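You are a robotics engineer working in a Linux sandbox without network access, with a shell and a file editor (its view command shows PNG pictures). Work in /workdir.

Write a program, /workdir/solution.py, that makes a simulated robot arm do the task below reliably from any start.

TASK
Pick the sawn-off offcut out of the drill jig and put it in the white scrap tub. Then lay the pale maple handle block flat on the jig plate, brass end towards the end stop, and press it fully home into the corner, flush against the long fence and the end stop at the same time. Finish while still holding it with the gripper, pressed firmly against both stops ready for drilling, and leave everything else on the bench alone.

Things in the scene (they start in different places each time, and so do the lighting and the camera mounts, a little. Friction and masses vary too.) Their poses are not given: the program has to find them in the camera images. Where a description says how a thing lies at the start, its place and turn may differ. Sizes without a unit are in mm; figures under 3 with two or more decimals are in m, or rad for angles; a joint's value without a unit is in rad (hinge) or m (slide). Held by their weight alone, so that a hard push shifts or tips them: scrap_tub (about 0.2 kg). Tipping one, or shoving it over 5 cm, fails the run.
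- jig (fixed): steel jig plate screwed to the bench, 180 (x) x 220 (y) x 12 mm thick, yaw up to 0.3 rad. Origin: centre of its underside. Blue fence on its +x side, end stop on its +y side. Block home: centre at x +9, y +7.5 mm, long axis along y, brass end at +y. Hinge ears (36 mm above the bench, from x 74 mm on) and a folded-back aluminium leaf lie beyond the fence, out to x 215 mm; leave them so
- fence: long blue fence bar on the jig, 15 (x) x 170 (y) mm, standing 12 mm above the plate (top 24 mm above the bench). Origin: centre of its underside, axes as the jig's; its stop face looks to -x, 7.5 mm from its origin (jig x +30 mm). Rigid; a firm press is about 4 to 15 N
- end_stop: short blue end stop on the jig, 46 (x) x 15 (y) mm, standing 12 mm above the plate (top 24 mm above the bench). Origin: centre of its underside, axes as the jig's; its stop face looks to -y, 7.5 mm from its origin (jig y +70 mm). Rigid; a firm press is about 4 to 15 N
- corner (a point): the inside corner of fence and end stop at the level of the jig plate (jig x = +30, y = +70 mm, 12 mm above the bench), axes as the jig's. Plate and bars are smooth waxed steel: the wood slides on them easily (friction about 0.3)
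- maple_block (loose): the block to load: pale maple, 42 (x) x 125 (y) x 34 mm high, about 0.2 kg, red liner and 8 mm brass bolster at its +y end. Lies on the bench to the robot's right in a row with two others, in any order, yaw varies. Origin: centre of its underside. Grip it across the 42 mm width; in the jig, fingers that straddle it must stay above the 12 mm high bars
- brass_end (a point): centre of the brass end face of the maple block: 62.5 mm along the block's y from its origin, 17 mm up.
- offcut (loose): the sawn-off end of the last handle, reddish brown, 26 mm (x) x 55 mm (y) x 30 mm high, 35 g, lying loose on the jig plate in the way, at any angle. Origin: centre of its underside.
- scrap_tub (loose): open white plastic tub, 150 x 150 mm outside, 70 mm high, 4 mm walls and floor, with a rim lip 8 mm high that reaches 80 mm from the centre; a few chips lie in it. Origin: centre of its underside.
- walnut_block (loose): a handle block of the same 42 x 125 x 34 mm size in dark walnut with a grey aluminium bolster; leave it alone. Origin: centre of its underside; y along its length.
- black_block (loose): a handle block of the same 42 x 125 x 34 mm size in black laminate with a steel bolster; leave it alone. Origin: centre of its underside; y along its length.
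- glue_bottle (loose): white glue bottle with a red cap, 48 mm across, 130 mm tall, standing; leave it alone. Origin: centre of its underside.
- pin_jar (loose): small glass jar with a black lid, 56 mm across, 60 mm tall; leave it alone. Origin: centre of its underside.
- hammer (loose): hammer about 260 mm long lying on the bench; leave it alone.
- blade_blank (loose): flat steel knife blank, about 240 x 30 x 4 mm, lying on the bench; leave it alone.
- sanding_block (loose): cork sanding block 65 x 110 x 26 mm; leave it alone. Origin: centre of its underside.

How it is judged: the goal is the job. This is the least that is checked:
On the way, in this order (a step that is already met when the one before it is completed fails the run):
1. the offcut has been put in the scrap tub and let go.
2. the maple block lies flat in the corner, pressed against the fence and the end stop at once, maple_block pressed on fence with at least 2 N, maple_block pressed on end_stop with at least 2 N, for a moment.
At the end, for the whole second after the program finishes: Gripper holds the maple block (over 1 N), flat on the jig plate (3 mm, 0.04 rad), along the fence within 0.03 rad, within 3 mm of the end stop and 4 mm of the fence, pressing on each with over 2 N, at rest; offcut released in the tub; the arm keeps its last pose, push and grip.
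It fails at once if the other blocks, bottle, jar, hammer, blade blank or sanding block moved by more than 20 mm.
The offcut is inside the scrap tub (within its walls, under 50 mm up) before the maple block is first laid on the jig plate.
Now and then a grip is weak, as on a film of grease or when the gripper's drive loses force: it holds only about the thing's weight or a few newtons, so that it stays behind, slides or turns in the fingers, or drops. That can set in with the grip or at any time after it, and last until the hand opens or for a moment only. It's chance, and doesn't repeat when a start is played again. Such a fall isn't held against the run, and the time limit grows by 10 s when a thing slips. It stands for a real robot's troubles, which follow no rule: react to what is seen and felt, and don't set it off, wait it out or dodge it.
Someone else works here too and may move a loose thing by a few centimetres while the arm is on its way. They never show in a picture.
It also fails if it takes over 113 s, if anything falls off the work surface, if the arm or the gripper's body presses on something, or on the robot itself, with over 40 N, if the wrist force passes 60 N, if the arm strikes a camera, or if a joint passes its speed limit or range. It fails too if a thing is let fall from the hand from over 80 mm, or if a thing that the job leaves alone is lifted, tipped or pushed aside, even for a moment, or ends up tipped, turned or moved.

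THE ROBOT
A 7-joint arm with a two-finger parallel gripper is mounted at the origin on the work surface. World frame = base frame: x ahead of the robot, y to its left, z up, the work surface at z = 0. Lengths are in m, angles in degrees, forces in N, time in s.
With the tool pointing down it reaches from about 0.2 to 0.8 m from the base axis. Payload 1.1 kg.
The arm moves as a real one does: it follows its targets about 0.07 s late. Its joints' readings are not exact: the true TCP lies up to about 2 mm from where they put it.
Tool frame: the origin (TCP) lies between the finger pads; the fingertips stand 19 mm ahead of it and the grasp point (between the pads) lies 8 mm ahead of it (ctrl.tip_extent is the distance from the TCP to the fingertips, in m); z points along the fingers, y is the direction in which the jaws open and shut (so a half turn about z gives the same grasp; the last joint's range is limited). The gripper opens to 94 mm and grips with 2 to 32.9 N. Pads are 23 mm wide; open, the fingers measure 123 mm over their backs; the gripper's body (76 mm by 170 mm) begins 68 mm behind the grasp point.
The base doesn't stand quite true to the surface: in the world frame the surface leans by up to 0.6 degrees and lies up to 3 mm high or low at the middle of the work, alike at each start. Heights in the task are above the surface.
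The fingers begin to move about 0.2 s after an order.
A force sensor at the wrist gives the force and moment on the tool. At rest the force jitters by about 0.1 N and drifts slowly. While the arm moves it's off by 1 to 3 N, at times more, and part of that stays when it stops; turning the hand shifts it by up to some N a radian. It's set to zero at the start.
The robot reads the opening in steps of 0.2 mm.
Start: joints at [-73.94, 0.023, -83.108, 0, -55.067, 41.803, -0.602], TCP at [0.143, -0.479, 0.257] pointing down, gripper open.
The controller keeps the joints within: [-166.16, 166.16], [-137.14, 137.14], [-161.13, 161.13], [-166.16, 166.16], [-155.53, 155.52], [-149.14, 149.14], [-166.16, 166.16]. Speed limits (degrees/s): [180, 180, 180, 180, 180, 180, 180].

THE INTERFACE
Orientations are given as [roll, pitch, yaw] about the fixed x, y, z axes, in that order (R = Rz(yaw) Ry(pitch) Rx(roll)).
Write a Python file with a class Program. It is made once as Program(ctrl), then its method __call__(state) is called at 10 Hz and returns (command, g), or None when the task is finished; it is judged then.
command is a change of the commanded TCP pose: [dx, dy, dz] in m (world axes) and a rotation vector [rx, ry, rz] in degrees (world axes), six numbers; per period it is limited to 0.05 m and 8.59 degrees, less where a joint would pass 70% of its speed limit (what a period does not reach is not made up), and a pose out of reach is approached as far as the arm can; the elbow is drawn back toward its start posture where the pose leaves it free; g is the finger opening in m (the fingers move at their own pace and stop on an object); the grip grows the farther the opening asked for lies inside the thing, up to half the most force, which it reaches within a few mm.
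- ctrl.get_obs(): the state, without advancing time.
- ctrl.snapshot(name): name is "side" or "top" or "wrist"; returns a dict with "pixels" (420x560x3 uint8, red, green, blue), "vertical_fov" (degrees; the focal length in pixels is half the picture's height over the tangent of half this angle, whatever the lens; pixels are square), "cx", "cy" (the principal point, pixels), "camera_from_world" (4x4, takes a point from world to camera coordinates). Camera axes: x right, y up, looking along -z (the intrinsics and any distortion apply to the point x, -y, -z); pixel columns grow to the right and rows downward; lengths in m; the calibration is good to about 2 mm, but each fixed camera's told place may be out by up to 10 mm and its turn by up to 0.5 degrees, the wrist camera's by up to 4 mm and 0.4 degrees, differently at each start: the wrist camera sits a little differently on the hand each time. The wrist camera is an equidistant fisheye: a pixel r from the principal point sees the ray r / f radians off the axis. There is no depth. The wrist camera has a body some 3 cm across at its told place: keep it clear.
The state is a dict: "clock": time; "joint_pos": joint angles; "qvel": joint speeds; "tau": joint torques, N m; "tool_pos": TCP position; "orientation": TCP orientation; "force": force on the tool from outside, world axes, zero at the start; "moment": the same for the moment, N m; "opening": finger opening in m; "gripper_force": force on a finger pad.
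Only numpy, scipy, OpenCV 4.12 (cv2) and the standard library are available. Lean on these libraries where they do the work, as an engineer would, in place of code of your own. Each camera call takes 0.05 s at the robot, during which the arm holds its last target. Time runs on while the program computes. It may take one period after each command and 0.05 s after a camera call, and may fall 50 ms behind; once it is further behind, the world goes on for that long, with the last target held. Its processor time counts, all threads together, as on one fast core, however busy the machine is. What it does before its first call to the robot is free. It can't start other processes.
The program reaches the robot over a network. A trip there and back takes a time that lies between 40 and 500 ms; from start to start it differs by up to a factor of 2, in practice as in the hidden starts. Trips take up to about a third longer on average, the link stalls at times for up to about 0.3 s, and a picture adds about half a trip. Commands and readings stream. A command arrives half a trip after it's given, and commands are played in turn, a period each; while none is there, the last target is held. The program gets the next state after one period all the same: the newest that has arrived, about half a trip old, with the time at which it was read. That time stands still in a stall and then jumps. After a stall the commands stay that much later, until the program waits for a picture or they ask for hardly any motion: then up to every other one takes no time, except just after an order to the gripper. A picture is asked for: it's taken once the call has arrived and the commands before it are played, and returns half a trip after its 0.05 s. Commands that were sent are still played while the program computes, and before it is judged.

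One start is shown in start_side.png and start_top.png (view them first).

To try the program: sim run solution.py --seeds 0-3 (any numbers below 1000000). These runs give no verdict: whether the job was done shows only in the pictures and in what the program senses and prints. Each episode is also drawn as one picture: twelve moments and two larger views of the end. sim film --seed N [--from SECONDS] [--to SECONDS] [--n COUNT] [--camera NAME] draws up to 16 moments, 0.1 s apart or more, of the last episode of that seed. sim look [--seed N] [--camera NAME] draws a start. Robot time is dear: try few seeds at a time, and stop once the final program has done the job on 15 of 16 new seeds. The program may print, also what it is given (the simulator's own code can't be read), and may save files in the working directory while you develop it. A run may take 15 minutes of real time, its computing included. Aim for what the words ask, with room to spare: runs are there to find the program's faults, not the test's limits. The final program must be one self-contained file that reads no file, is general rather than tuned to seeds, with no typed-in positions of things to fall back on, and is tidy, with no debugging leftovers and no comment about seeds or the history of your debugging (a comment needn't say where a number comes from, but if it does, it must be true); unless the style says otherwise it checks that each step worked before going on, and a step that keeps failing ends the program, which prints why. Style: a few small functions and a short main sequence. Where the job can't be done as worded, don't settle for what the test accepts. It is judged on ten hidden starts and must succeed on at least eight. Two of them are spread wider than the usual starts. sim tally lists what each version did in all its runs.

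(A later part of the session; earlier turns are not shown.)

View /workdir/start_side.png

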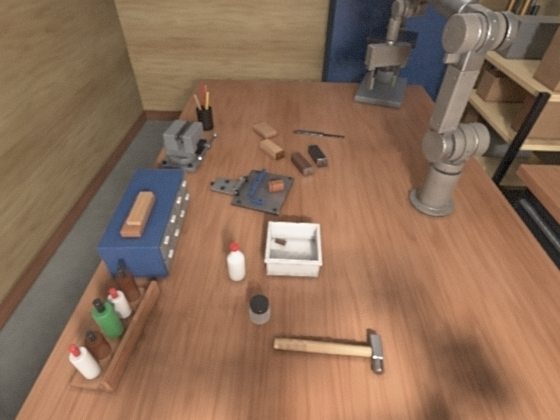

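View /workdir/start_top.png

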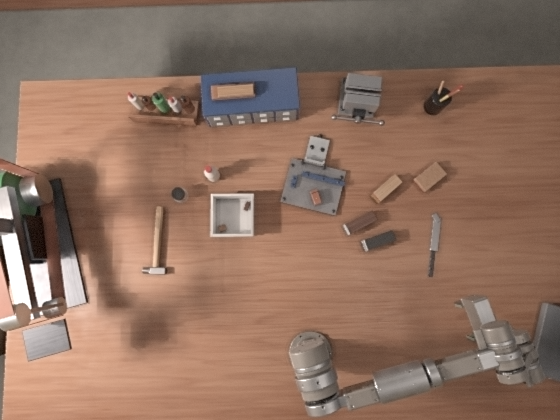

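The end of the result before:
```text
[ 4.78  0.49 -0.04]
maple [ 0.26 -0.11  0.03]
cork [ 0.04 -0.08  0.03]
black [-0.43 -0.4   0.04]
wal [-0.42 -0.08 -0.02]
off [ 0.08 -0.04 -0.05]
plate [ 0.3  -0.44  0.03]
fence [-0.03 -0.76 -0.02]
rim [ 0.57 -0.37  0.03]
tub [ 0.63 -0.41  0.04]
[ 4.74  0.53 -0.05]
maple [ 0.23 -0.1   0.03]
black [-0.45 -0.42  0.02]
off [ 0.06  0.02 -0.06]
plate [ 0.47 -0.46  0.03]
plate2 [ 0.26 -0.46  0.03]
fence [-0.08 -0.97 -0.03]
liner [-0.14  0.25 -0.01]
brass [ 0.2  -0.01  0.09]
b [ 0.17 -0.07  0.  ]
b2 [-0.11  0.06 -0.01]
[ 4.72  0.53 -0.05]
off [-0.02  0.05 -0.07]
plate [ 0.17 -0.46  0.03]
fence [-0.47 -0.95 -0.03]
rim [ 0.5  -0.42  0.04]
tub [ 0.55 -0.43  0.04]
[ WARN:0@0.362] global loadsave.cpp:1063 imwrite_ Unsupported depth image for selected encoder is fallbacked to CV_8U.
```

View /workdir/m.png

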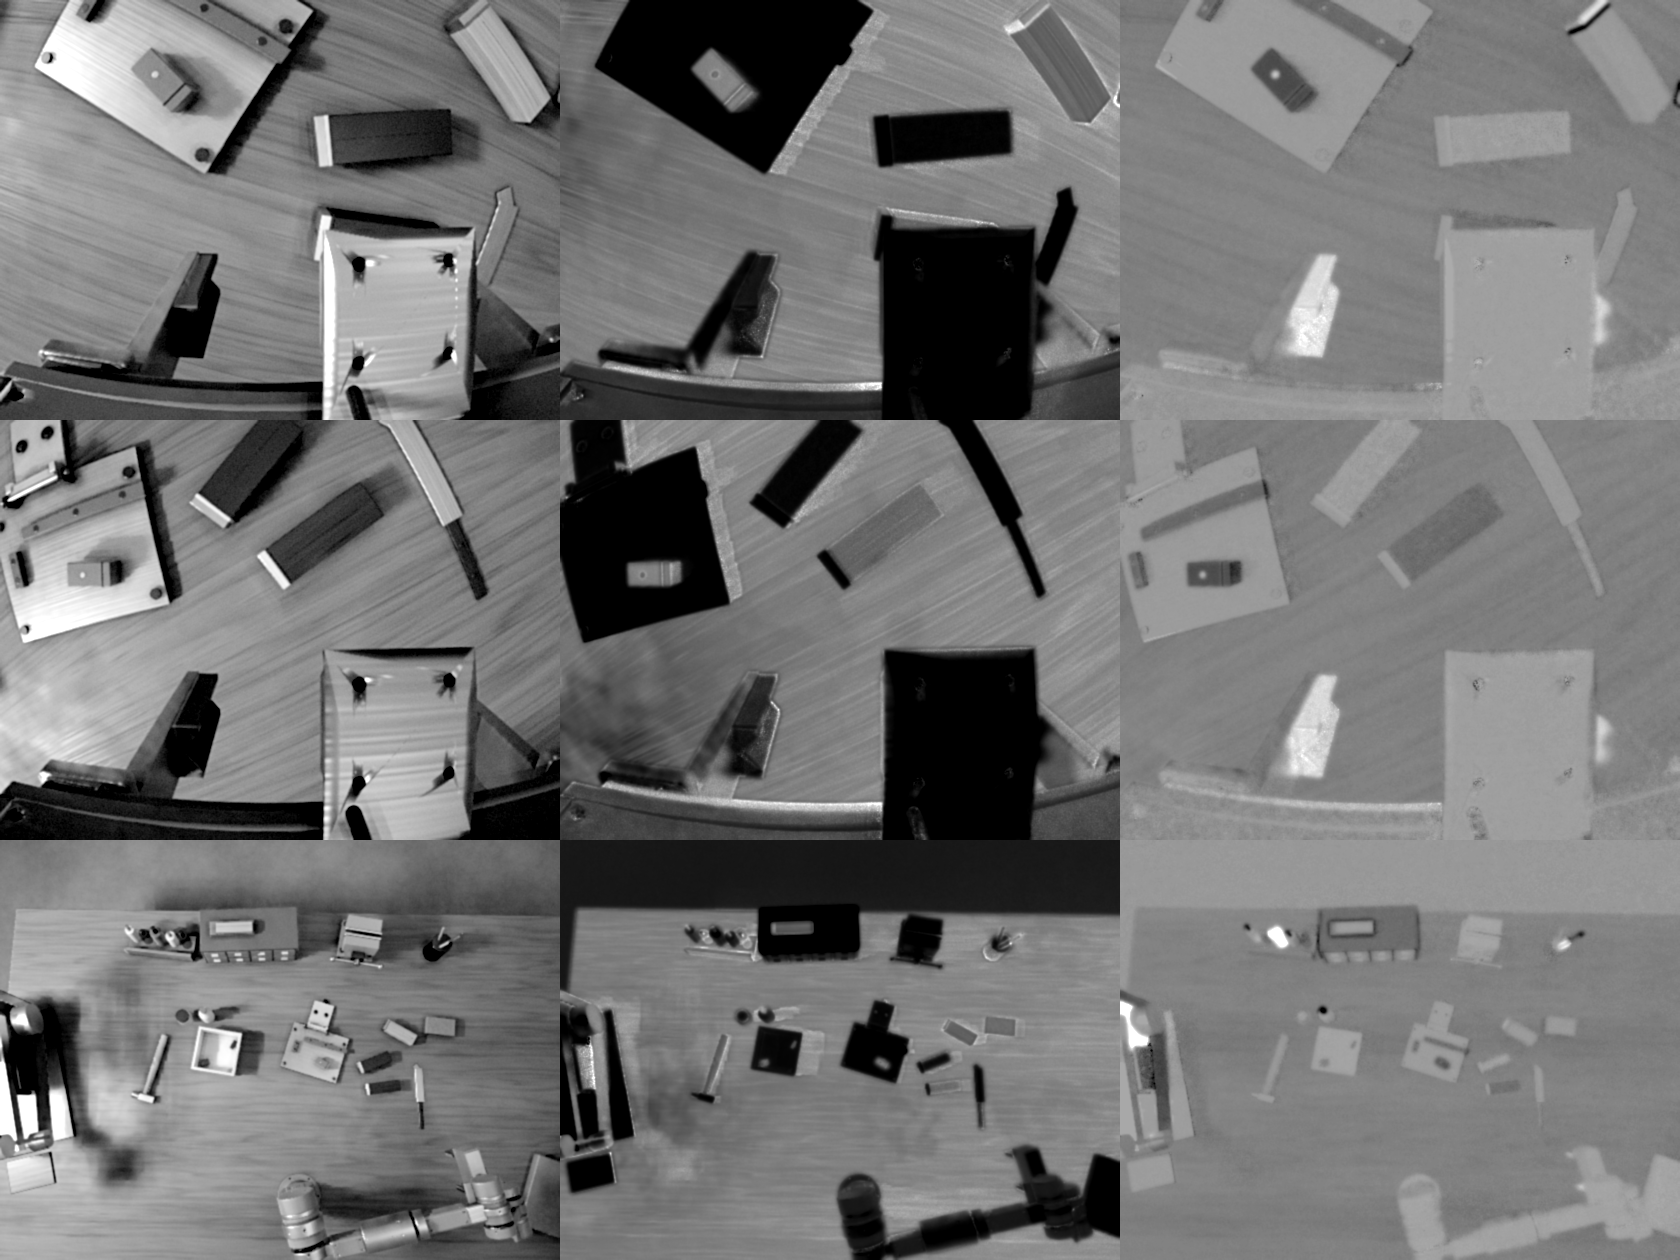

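```bash
cd /workdir; cat > vis.py <<'E'
from collections import namedtuple

import cv2
import numpy as np
from scipy.optimize import minimize
from scipy.spatial.transform import Rotation

cv2.setNumThreads(1)

# A thing is modelled by its top faces: centre, size and height in its own frame, and colour.
# A colour is (log brightness, red over blue, green over both), less that of the bench.
# A pose is (x, y, z, yaw) of the centre of a thing's underside.
Face = namedtuple("Face", "x y width length height colour")
BLUE = (-0.2, -0.85, -0.02)
JIG = [Face(0, 0, 0.180, 0.220, 0.012, (0.2, -0.46, 0.035)),
       Face(0.0375, -0.030, 0.015, 0.170, 0.024, BLUE),
       Face(0, 0.0775, 0.046, 0.015, 0.024, BLUE)]
TUB = [Face(0, 0, 0.160, 0.160, 0.070, (0.5, -0.42, 0.04))]
OFFCUT = [Face(0, 0, 0.026, 0.055, 0.030, (0.0, 0.02, -0.06))]
MAPLE = [Face(0, 0, 0.042, 0.125, 0.034, (0.25, -0.09, 0.035))]
WALNUT = [Face(0, 0, 0.042, 0.125, 0.034, (-0.45, -0.08, -0.02))]
BLACK = [Face(0, 0, 0.042, 0.125, 0.034, (-0.45, -0.42, 0.035))]
CORK = [Face(0, 0, 0.065, 0.110, 0.026, (0.05, -0.06, 0.03))]
COLOUR_SPREAD = np.float32([0.45, 0.22, 0.03])
EDGE_STEP = np.float32([0.12, 0.12, 0.025])
# Parts of the wrist picture that the hand may cover: (first row, first column, last column).
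HAND_IN_PICTURE = [(205, 300, 560), (235, 0, 235), (350, 0, 560)]


def to_world(pose, x, y, z=0.0):
    """World position of points given in the frame of a pose."""
    c, s = np.cos(pose[3]), np.sin(pose[3])
    return np.stack(np.broadcast_arrays(pose[0] + c * x - s * y, pose[1] + s * x + c * y, pose[2] + z), -1)


class View:
    """A picture whose colours can be read at world points; hidden points read as NaN."""

    def __init__(self, shot, wrist=False, camera_error=(0, 0, 0)):
        self.wrist = wrist
        self.rotation = shot["camera_from_world"][:3, :3]
        self.eye = -self.rotation.T @ shot["camera_from_world"][:3, 3] + camera_error
        self.focal = float(len(shot["pixels"]) / 2 / np.tan(np.radians(shot["vertical_fov"]) / 2))
        self.centre = float(shot["cx"]), float(shot["cy"])
        r, g, b = cv2.split(cv2.GaussianBlur(np.log(shot["pixels"] + np.float32(8)), (0, 0), 0.8))
        self.image = cv2.merge([(r + g + b) / 3, r - b, g - (r + b) / 2])
        for row, left, right in HAND_IN_PICTURE if wrist else []:
            self.image[row:, left:right] = np.nan
        some = self.image[::4, ::4].reshape(-1, 3)
        self.image -= np.median(some[some[:, 1] > 0.3], axis=0)

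    def sample(self, points):
        q = ((points - self.eye) @ self.rotation.T).astype(np.float32)
        x, y, z = q[..., 0], -q[..., 1], -q[..., 2]
        r = np.hypot(x, y) + 1e-9
        scale = self.focal * (np.arctan2(r, z) / r if self.wrist else 1 / z)
        return cv2.remap(self.image, self.centre[0] + scale * x, self.centre[1] + scale * y,
                         cv2.INTER_LINEAR, borderValue=(np.nan,) * 3)


def likeness(colours, colour):
    """0.7 for the given colour, down to -0.3 for others, 0 where hidden."""
    return np.nan_to_num(np.exp(-np.square((colours - np.float32(colour)) / COLOUR_SPREAD).sum(-1)) - 0.3)


def search(view, model, centre, reach, yaws, cell):
    """Best pose within reach of a centre: faces filled with their colour and ringed by another."""
    half = int((reach + np.hypot(model[0].width, model[0].length) / 2) / cell) + 6
    x, y = np.meshgrid(*[np.arange(-half, half + 1) * cell] * 2)
    maps = [likeness(view.sample(to_world([*centre[:3], 0], x, y, f.height)), f.colour) for f in model]
    best = -np.inf, None
    for yaw in yaws:
        score = np.where(np.hypot(x, y) <= reach, 0, -np.inf)
        for f, like in zip(model, maps):
            turn = cv2.getRotationMatrix2D((half, half), np.degrees(yaw), 1)
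            turn[:, 2] -= f.x / cell, f.y / cell
            like = cv2.warpAffine(like, turn, like.shape)
            size = np.round(np.array([f.width, f.length]) / cell / 2 - 0.5).astype(int) * 2 + 1
            rim = size + 2 * round(0.008 / cell)
            inner, outer = (cv2.boxFilter(like, -1, tuple(s), normalize=False) for s in (size, rim))
            score += (inner / size.prod() - (outer - inner) / (rim.prod() - size.prod())) / len(model)
        i = score.argmax()
        if score.flat[i] > best[0]:
            best = score.flat[i], np.r_[to_world([*centre[:3], yaw], x.flat[i], y.flat[i]), yaw]
    return best[::-1]


def outline(model, margin):
    """Points round a model's faces, a margin outside them: x, y and height."""
    t, one = np.linspace(-0.9, 0.9, 24), np.ones(24)
    return np.hstack([[f.x + np.r_[t * f.width / 2, t * f.width / 2, one * (f.width / 2 + margin), -one * (f.width / 2 + margin)],
                       f.y + np.r_[one * (f.length / 2 + margin), -one * (f.length / 2 + margin), t * f.length / 2, t * f.length / 2],
                       np.full(96, f.height)] for f in model])


def refine(view, model, pose, fit_height=False):
    """The pose nearby at which the model's outline lies on the sharpest edges."""
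    unit = np.array([0.001, 0.001, 0.002 * fit_height, 0.001 / model[0].length * 2])
    pixel = (view.eye[2] - pose[2]) / view.focal
    for span in (2.5 * pixel, pixel):
        points = np.stack([outline(model, -span), outline(model, span)], 1)

        def blur(step):
            inside, outside = view.sample(to_world(pose + step * unit, *points))
            return -np.nanmean(np.log1p(np.linalg.norm((inside - outside) / EDGE_STEP, axis=-1)))

        start = np.vstack([np.zeros(4), np.eye(4) * span / 0.001])
        pose = pose + unit * minimize(blur, start[0], method="Nelder-Mead",
                                      options=dict(initial_simplex=start, xatol=0.05, fatol=1e-3, maxfev=150)).x
    return pose
E
cat > t3.py <<'E'
from vis import *
import pickle,glob,time
D=pickle.load(open(glob.glob('d/probe*')[0],'rb'))
np.set_printoptions(precision=3,suppress=True,linewidth=200)
def draw(im,v,m,p,col):
    P=to_world(p,*outline(m,0));q=(P-v.eye)@v.rotation.T;x,y,z=q[:,0],-q[:,1],-q[:,2];r=np.hypot(x,y);k=v.focal*(np.arctan2(r,z)/r if v.wrist else 1/z)
    for a,b in zip(v.centre[0]+k*x,v.centre[1]+k*y):
        if 0<=b<419 and 0<=a<559: im[round(b),round(a)]=col
if __name__=='__main__':
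  out=[]
  for s in range(36):
    sh=dict(D[0][1]);im=cv2.imread(f'looks/top_{s}.png');sh['pixels']=im[:,:,::-1].copy();v=View(sh);t=time.time();L=[]
    full=np.radians(np.arange(0,180,7.5))
    for m,c,r,y,col in((JIG,(.5,0,0),.3,np.radians(np.arange(-30,31,5)),(0,255,0)),(TUB,(.45,.2,0),.3,full[:12],(0,255,0)),(MAPLE,(.48,-.28,0),.3,full,(0,255,0)),(WALNUT,(.48,-.28,0),.3,full,(0,0,255)),(BLACK,(.48,-.28,0),.3,full,(255,0,0)),(CORK,(.48,-.28,0),.3,full,(255,255,0))):
        p,sc=search(v,m,c,r,y,.003);p=refine(v,m,p);draw(im,v,m,p,col);L.append(sc)
    print(s,np.array(L),round(time.time()-t,2));out.append(im[110:320,140:480])
  cv2.imwrite('m.png',np.vstack([np.hstack(out[r*6:r*6+6]) for r in range(6)]))
E
python3 t3.py
```

View /workdir/m.png

```text
0 [0.433 0.61  0.542 0.503 0.569 0.639] 0.27
1 [0.252 0.39  0.479 0.296 0.532 0.445] 0.25
2 [0.334 0.451 0.609 0.266 0.473 0.505] 0.26
3 [0.138 0.53  0.573 0.254 0.385 0.33 ] 0.28
4 [0.215 0.554 0.605 0.342 0.461 0.661] 0.28
5 [0.121 0.475 0.537 0.36  0.444 0.429] 0.26
6 [0.062 0.351 0.517 0.293 0.147 0.482] 0.27
7 [0.307 0.524 0.603 0.229 0.462 0.638] 0.27
8 [0.28  0.44  0.567 0.21  0.451 0.574] 0.29
9 [0.337 0.43  0.53  0.288 0.472 0.515] 0.25
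10 [0.275 0.597 0.545 0.368 0.413 0.353] 0.27
11 [0.319 0.573 0.544 0.321 0.476 0.622] 0.26
12 [0.243 0.554 0.594 0.251 0.536 0.389] 0.27
13 [0.196 0.547 0.583 0.295 0.27  0.54 ] 0.25
14 [0.253 0.473 0.533 0.315 0.478 0.505] 0.26
15 [0.179 0.411 0.595 0.35  0.263 0.518] 0.26
16 [0.347 0.519 0.369 0.444 0.621 0.648] 0.28
17 [0.116 0.474 0.502 0.226 0.117 0.463] 0.25
18 [0.312 0.517 0.409 0.317 0.441 0.409] 0.27
19 [0.288 0.508 0.713 0.28  0.409 0.608] 0.26
20 [0.265 0.574 0.554 0.234 0.157 0.589] 0.26
21 [0.236 0.53  0.676 0.332 0.356 0.636] 0.26
22 [0.297 0.58  0.418 0.215 0.503 0.393] 0.28
23 [0.2   0.508 0.443 0.284 0.352 0.405] 0.26
24 [0.237 0.424 0.578 0.226 0.08  0.561] 0.28
25 [0.098 0.53  0.448 0.34  0.181 0.34 ] 0.27
26 [0.198 0.366 0.588 0.361 0.187 0.471] 0.29
27 [0.34  0.422 0.468 0.287 0.456 0.452] 0.27
28 [0.316 0.579 0.416 0.302 0.47  0.529] 0.28
29 [0.312 0.421 0.516 0.321 0.452 0.427] 0.27
30 [0.306 0.535 0.465 0.26  0.632 0.586] 0.28
31 [0.225 0.492 0.413 0.35  0.447 0.5  ] 0.26
32 [0.278 0.387 0.419 0.393 0.442 0.381] 0.28
33 [0.379 0.514 0.559 0.384 0.538 0.588] 0.26
34 [0.22  0.518 0.507 0.355 0.234 0.582] 0.29
35 [0.196 0.338 0.523 0.296 0.165 0.518] 0.27
```

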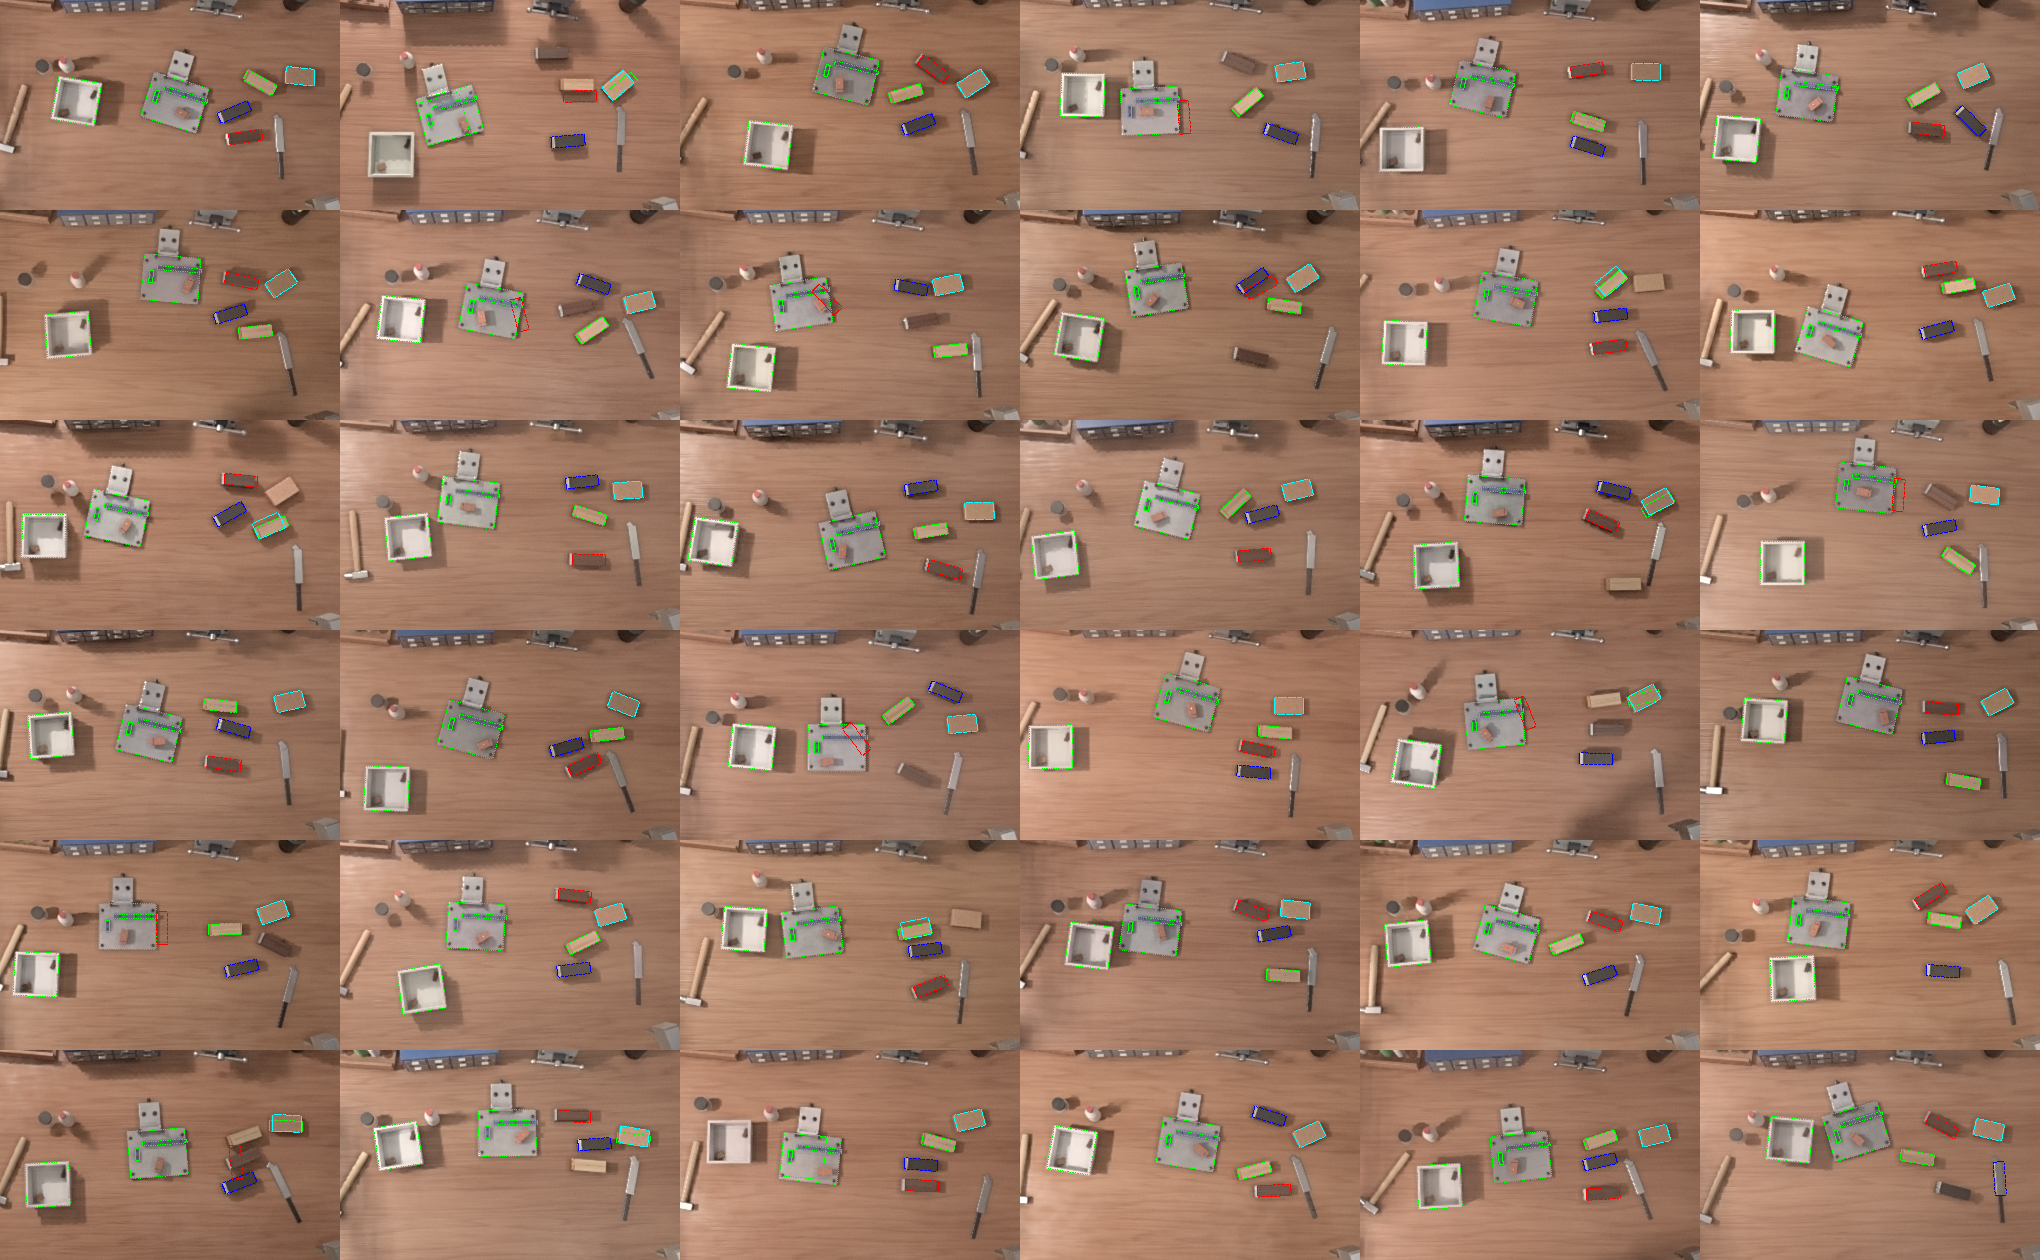

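```bash
cd /workdir; python3 - <<'E'
s=open('vis.py').read()
a=s.index('def likeness');b=s.index('def outline')
s=s[:a]+'''def contrast(a, b):
    """How unlike two colours are, from 0 to 1; 0 where either is hidden."""
    d = cv2.transform(np.square((a - b) / EDGE_STEP), np.ones((1, 3)))
    return np.nan_to_num(d / (1 + d))


def face_score(colours, face, cell):
    """For each place in a map of colours: is the face there, by its colour and its four edges?"""
    w, l = round(face.width / cell / 2), round(face.length / cell / 2)
    off = cv2.transform(np.square((colours - np.float32(face.colour)) / COLOUR_SPREAD), np.ones((1, 3)))
    fill = cv2.blur(np.nan_to_num(np.exp(-off) - 0.3), (2 * w - 1, 2 * l - 1))
    across, along = (contrast(np.roll(colours, 1, k), np.roll(colours, -1, k)) for k in (1, 0))
    sides, ends = cv2.blur(across - along / 2, (1, 2 * l - 1)), cv2.blur(along - across / 2, (2 * w - 1, 1))
    return fill / 2 + (np.roll(sides, w, 1) + np.roll(sides, -w, 1) + np.roll(ends, l, 0) + np.roll(ends, -l, 0)) / 4


def search(view, model, centre, reach, yaws, cell):
    """The best pose within reach of a centre, and its score."""
    nx, ny = (int((reach + size / 2) / cell) + 3 for size in (model[0].width, model[0].length))
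    x, y = np.meshgrid(np.arange(-nx, nx + 1) * cell, np.arange(-ny, ny + 1) * cell)
    found = []
    for yaw in yaws:
        frame = [*centre[:3], yaw]
        score = np.mean([face_score(view.sample(to_world(frame, x + f.x, y + f.y, f.height)), f, cell)
                         for f in model], axis=0)
        i = np.where(np.hypot(x, y) <= reach, score, -1).argmax()
        found.append((np.r_[to_world(frame, x.flat[i], y.flat[i]), yaw], score.flat[i]))
    return max(found, key=lambda pose_score: pose_score[1])


'''+s[b:]
s=s.replace("COLOUR_SPREAD = np.float32([0.45, 0.22, 0.03])","COLOUR_SPREAD = np.float32([0.45, 0.25, 0.035])")
open('vis.py','w').write(s)
s=open('t3.py').read()
s=s.replace("L.append(sc)","L.append(sc);C.setdefault(len(L),[]).append(np.median(v.sample(to_world(p,*outline(m[:1],-.012)[:,None]))[0],0));PP.append(p)").replace("out=[]","out=[];C={};PP=[]")
s+='''
  for k in C: print(k,np.percentile(C[k],[0,10,50,90,100],axis=0).T.tolist().__repr__() if 0 else np.percentile(C[k],[0,10,50,90,100],axis=0).T.ravel())
  np.save('poses.npy',np.reshape(PP,(36,6,4)))
'''
open('t3.py','w').write(s)
E
python3 t3.py
```

View /workdir/m.png

```text
0 [0.773 1.087 1.037 0.871 0.818 0.999] 0.88
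1 [0.656 0.878 1.    0.629 0.857 1.046] 0.8
2 [0.661 0.996 1.08  0.75  0.777 0.906] 0.82
3 [0.569 1.048 1.062 0.627 0.679 0.729] 0.87
4 [0.531 1.031 1.002 0.763 0.763 0.858] 0.86
5 [0.503 0.939 1.097 0.777 0.707 1.007] 0.81
6 [0.489 0.913 1.065 0.681 0.676 0.78 ] 0.85
7 [0.686 1.022 1.11  0.65  0.68  0.964] 0.85
8 [0.706 0.97  1.086 0.661 0.684 1.02 ] 0.87
9 [0.705 0.977 1.044 0.701 0.748 0.99 ] 0.77
10 [0.565 1.042 1.034 0.77  0.779 0.904] 0.84
11 [0.718 1.047 1.025 0.742 0.77  0.967] 0.79
12 [0.709 1.096 1.086 0.797 0.845 0.846] 0.86
13 [0.682 1.034 1.045 0.651 0.662 0.947] 0.84
14 [0.609 1.055 1.067 0.68  0.792 0.972] 0.87
15 [0.635 0.96  1.03  0.656 0.627 0.92 ] 0.88
16 [0.741 0.966 0.952 0.862 0.905 1.023] 0.9
17 [0.439 0.993 0.969 0.662 0.551 0.972] 0.87
18 [0.662 1.015 0.953 0.734 0.723 0.771] 0.94
19 [0.619 0.994 1.075 0.741 0.745 0.972] 0.89
20 [0.688 1.    1.018 0.617 0.619 0.841] 0.85
21 [0.545 0.938 1.045 0.807 0.747 0.976] 0.84
22 [0.692 1.082 1.053 0.663 0.748 0.909] 0.93
23 [0.613 0.969 1.062 0.722 0.719 0.94 ] 0.87
24 [0.684 0.962 1.057 0.693 0.611 0.949] 0.86
25 [0.46  0.971 0.976 0.769 0.601 0.837] 0.85
26 [0.564 0.884 0.978 0.777 0.576 0.903] 0.93
27 [0.663 0.978 0.986 0.632 0.775 1.062] 0.81
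28 [0.712 1.041 1.044 0.651 0.739 0.989] 0.81
29 [0.684 0.892 1.061 0.754 0.715 0.883] 0.8
30 [0.723 0.988 0.966 0.8   0.873 0.952] 0.84
31 [0.619 1.004 0.963 0.777 0.693 0.997] 0.82
32 [0.7   0.896 0.94  0.744 0.762 0.934] 0.83
33 [0.709 1.032 1.1   0.696 0.765 0.947] 0.78
34 [0.561 0.874 1.03  0.714 0.597 0.9  ] 0.81
35 [0.497 0.838 0.824 0.723 0.61  0.878] 0.81
1 [ 0.071  0.111  0.229  0.332  0.387 -0.436 -0.421 -0.384 -0.353 -0.323 -0.006  0.004  0.024  0.041  0.05 ]
2 [ 0.229  0.275  0.335  0.374  0.444 -0.405 -0.39  -0.348 -0.322 -0.279  0.016  0.02   0.032  0.041  0.071]
3 [ 0.118  0.166  0.251  0.299  0.379 -0.154 -0.129 -0.089 -0.06  -0.029  0.019  0.025  0.037  0.052  0.056]
4 [-0.504 -0.437 -0.335 -0.033  0.3   -0.227 -0.124 -0.08   0.001  0.038 -0.034 -0.027 -0.019  0.013  0.052]
5 [-0.581 -0.563 -0.44   0.231  0.274 -0.374 -0.356 -0.307 -0.086 -0.029  0.006  0.017  0.024  0.037  0.044]
6 [-0.005  0.041  0.103  0.217  0.297 -0.096 -0.082 -0.049 -0.025 -0.009  0.008  0.011  0.024  0.039  0.046]
```

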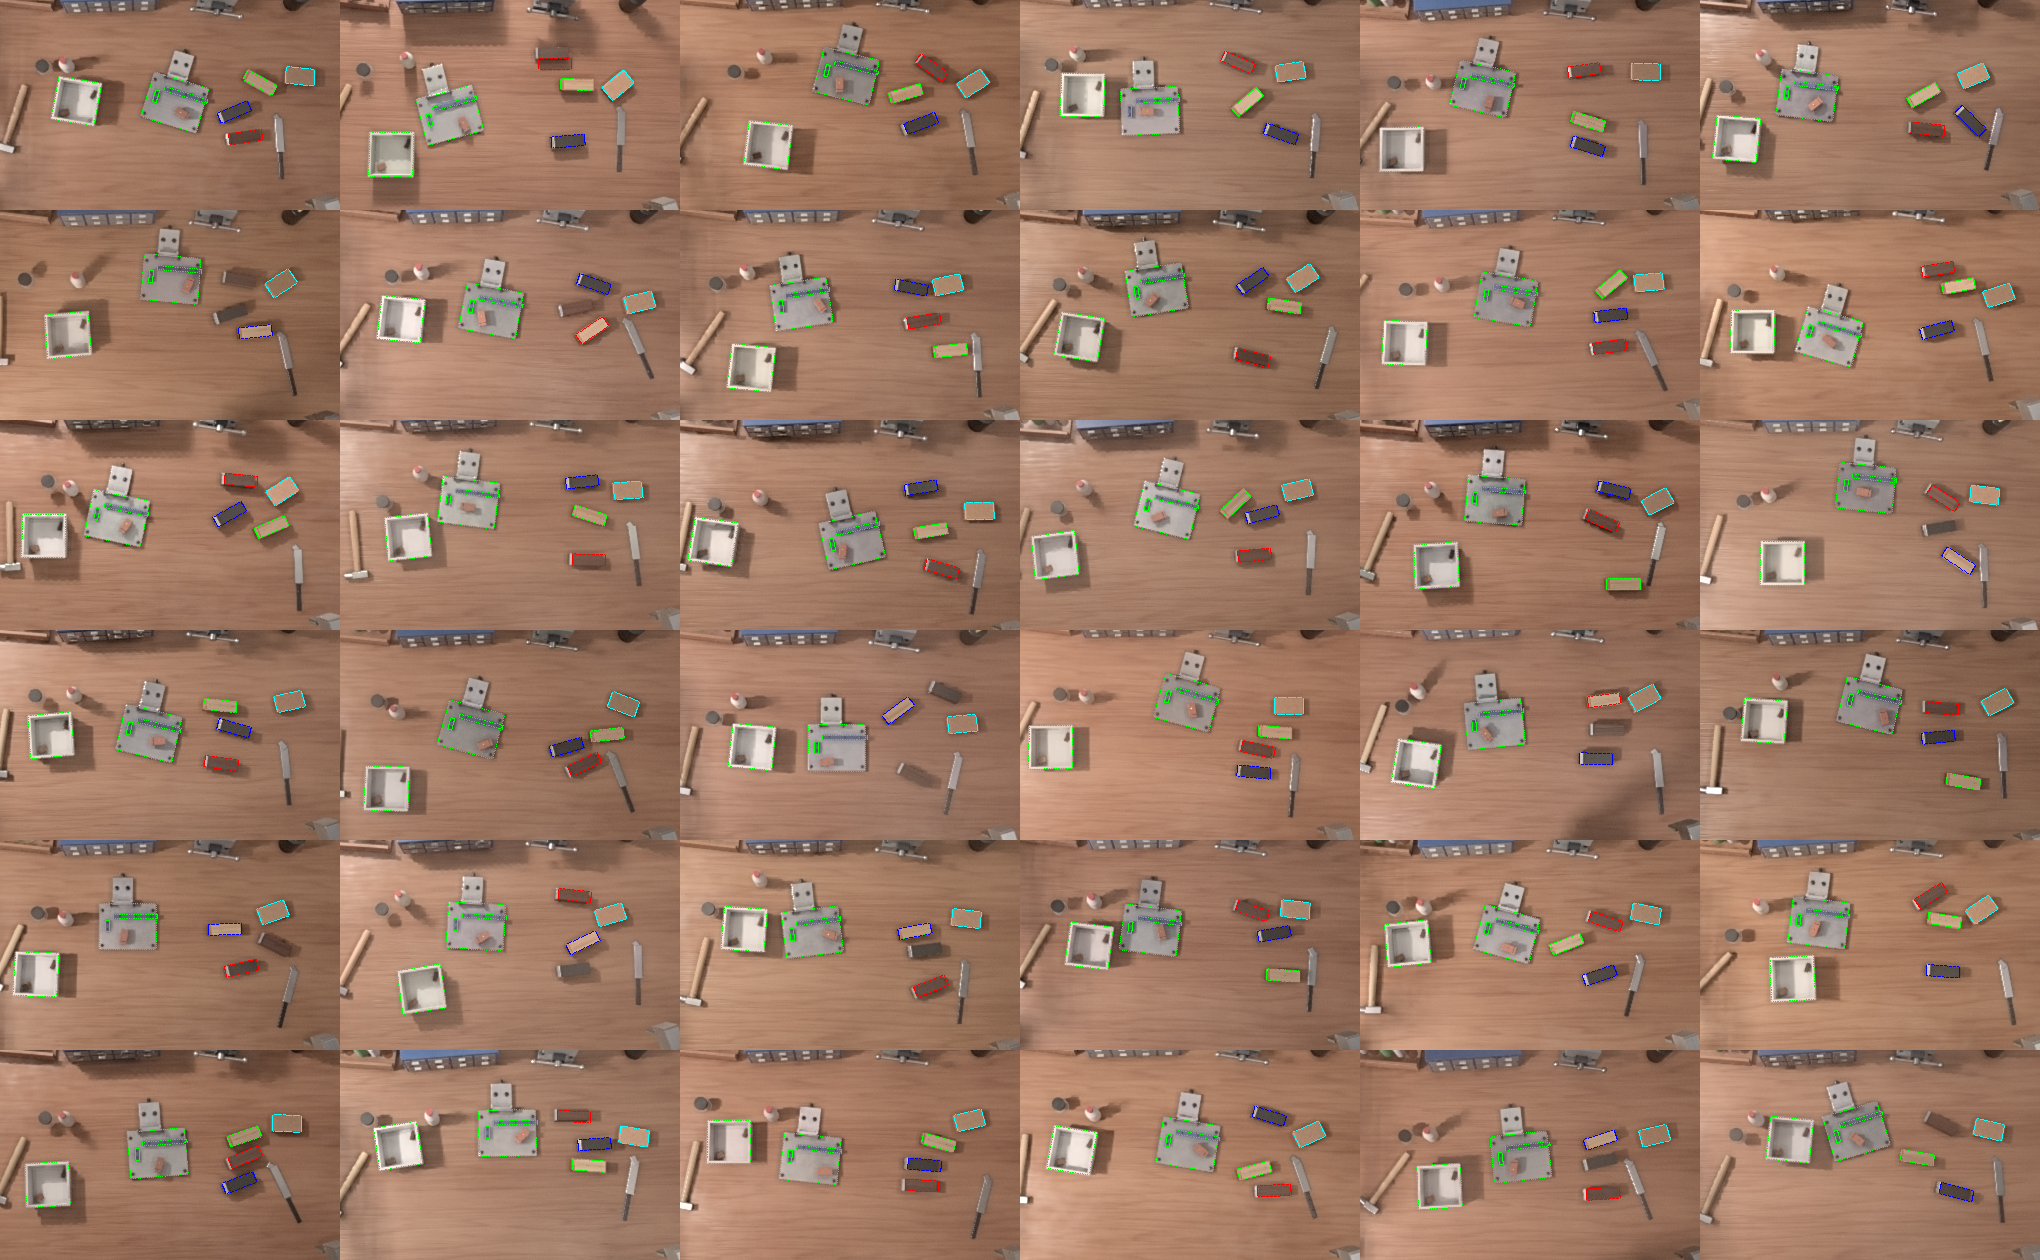

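```bash
cd /workdir; sed -i 's/(0.2, -0.46, 0.035)/(0.2, -0.41, 0.028)/; s/(0.5, -0.42, 0.04)/(0.4, -0.37, 0.035)/' vis.py; cat vis.py > exp.py; cat >> exp.py <<'E'

import pickle,time
np.set_printoptions(precision=4,suppress=True,linewidth=170)
def wrap(a,p=2*np.pi): return (a+p/2)%p-p/2
class Program:
    def __init__(s,ctrl):
        s.c=ctrl; s.g=s.run(); s.d=[]; s.log=[]; s.open=.094; s.err=np.zeros(3);s.tag=''
    def __call__(s,st):
        s.st=st
        return next(s.g,None)
    def run(s):
        try: yield from s.main()
        finally: pickle.dump((s.d,s.log),open(f'd/exp{int(time.time()*10)%100000}.pkl','wb'))
    def step(s,pose):
        d=pose-s.t; s.t=np.array(pose,float); s.log.append((s.tag,s.t.copy(),s.open,s.st))
        yield np.r_[d[:3],0,0,np.degrees(d[3])],s.open
    def wait(s,t):
        for i in range(round(t*10)): yield from s.step(s.t)
    def move(s,pose,v=.25,w=.6):
        a=s.t.copy();d=np.array(pose)-a
        n=int(max(np.linalg.norm(d[:3])/v,abs(d[3])/1.3)*15)+3
        for u in np.arange(1,n+1)/n: yield from s.step(a+d*u*u*(3-2*u))
        yield from s.wait(w)
    def snap(s,n='wrist'):
        a=s.c.snapshot(n); s.st=s.c.get_obs(); s.d.append((n,a,s.st,s.t.copy()))
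        return View(a,n=='wrist',to_world([0,0,0,s.t[3]],*s.err) if n=='wrist' else 0)
    def over(s,p,z,yaw):
        return np.r_[to_world([p[0],p[1],z,yaw],.07,.01),yaw]
    def main(s):
        s.t=np.r_[s.st['tool_pos'],np.radians(s.st['orientation'][2])]
        v=s.snap('top');full=np.radians(np.arange(0,180,7.5))
        jig,_=search(v,JIG,(.5,0,0),.3,np.radians(np.arange(-30,31,5)),.003)
        tub,_=search(v,TUB,(.45,.2,0),.3,full[:12],.003)
        mp,_=search(v,MAPLE,(.48,-.28,0),.3,full-np.pi/2,.003)
        J=[]
        for y in (1.5*np.pi,.5*np.pi):
            yield from s.move(s.over(jig,.24,jig[3]+y))
            v=s.snap();p,sc=search(v,JIG,jig,.03,jig[3]+np.radians(np.arange(-6,7,2)),.002);p=refine(v,JIG,p,True);J.append(p);print('jig',p,sc)
        jig=np.mean(J,0);e=to_world([0,0,0,-s.t[3]],*(jig-J[1])[:3]);s.err=e;print('err',e)
        off,sc=search(v,OFFCUT,jig+[0,0,.012,0],.1,full,.002);off=refine(v,OFFCUT,off);print('off',off,sc)
        yaw=off[3]+np.pi/2
        yield from s.move(s.over(off,.13,yaw))
        v=s.snap();off,sc=search(v,OFFCUT,off,.05,full,.0015);print('offz',refine(v,OFFCUT,off,True));off=refine(v,OFFCUT,off);print('off',off,sc)
        s.open=.05;yaw=s.t[3]+wrap(off[3]+np.pi/2-s.t[3],np.pi)
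        yield from s.move([*off[:2],off[2]+.07,yaw])
        v=s.snap();o2,sc=search(v,OFFCUT,off,.05,full,.0015);o2=refine(v,OFFCUT,o2);print('off',o2,sc)
        yield from s.move([*off[:2],off[2]+.017+.019,yaw],.06)
        s.tag='grip';s.open=0.0;yield from s.wait(1.5);print(s.st['opening'],s.st['gripper_force'])
        s.tag='carry'
        yield from s.move([*off[:2],.13,yaw],.15,0)
        yield from s.move([*tub[:2],.13,np.pi]);v=s.snap();t2,sc=search(v,TUB,tub,.06,full[:12],.002);print('tub',tub,t2,sc);tub=refine(v,TUB,t2)
        yield from s.move([*tub[:2],.06,np.pi],.1);s.open=.05;yield from s.wait(1)
        yield from s.move([*tub[:2],.2,np.pi]);s.snap();s.open=0
        h=to_world(jig,-.01,0);yaw=jig[3]+np.pi/2
        yield from s.move([*h[:2],.15,yaw],w=0)
        yield from s.move([*h[:2],jig[2]+.012+.019+.008,yaw]);s.tag='touch';f0=s.st['force']
        while (s.st['force']-f0)[2]<3 and s.t[2]>.015: yield from s.step(s.t-[0,0,.0004,0])
        yield from s.wait(3);zp=s.st['tool_pos'][2]-.019;print('plate',zp,jig[2]+.012)
        s.tag='';yield from s.move([*h[:2],.15,yaw],w=0);s.open=.058
        s.err[2]=zp-jig[2]-.012;jig[2]=zp-.012
        yield from s.move(s.over(mp,.16,mp[3]+np.pi/2))
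        v=s.snap();mp,sc=search(v,MAPLE,mp,.05,mp[3]+np.radians(np.arange(-20,21,4)),.002);mp=refine(v,MAPLE,mp,True);print('maple',mp,sc)
        yield from s.move([*mp[:2],mp[2]+.07,mp[3]+np.pi/2])
        v=s.snap();m2,sc=search(v,MAPLE,mp,.05,mp[3]+np.radians(np.arange(-20,21,4)),.002);m2=refine(v,MAPLE,m2);print('maple',m2,sc)
        mp=m2
        yield from s.move([*mp[:2],mp[2]+.036,mp[3]+np.pi/2],.05);s.snap()
        s.tag='grip';s.open=0.0;yield from s.wait(1.5);print(s.st['opening'],s.st['gripper_force']);s.tag='carry'
        yield from s.move(s.t+[0,0,.06,0],.15);s.snap()
        h=to_world(jig,.009-.007,.0075-.007)
        yield from s.move([*h[:2],s.t[2],yaw]);s.snap()
        yield from s.move([*h[:2],zp+.036+.005,yaw],.08);s.tag='lay';f0=s.st['force']
        while (s.st['force']-f0)[2]<3 and s.t[2]>zp+.03: yield from s.step(s.t-[0,0,.0004,0])
        yield from s.wait(1);print('laid',s.st['tool_pos'][2]-zp);s.snap()
        for k in (0,1):
            s.tag=f'push{k}';u=to_world([0,0,0,jig[3]],1-k,k)
            for i in range(45):
                if -(s.st['force']-f0)@u>7: break
                yield from s.step(s.t+np.r_[u*.0004,0])
            yield from s.wait(3);s.snap()
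        print('jigframe',to_world([0,0,0,-jig[3]],*(s.st['tool_pos']-jig[:3])));s.snap('side');yield from s.wait(3)
E
rm -f d/exp*; sim run exp.py --seeds 0
```

```text
seed 0: ran (73.73 s, 0.61 s of it while the program computed)
  peaks (forces smoothed over 0.04 s; joint_speed as a share of its limit): {'wrist_N': 32.74, 'joint_speed': 0.44}
  printed:
    jig [ 0.532  -0.0564  0.003  -0.2841] 0.89225227
    jig [ 0.5331 -0.0525  0.0046 -0.2846] 0.9418424
    err [-0.002   0.     -0.0008]
    off [ 0.4891 -0.0793  0.0158  2.5857] 1.0704122
    offz [ 0.49   -0.081   0.0151  2.5974]
    off [ 0.49   -0.081   0.0158  2.5974] 1.1099212
    off [ 0.4937 -0.0755  0.0158  2.6134] 0.5307246
    0.025938 16.44781529903412
    tub [0.5285 0.3137 0.     1.4399] [0.5263 0.312  0.     1.4399] 0.45573953
    plate 0.015583915997282895 0.015791134004267435
    maple [ 0.6132 -0.3753  0.0049 -0.5047] 1.069048
    maple [ 0.613  -0.3748  0.0049 -0.503 ] 0.60573035
    0.041976 16.44550323486328
    laid 0.038334480483323635
    jigframe [0.0096 0.0004 0.05  ]
seed 0 drawn, picture: /workdir/pics/film_2_0.png
1 run
```

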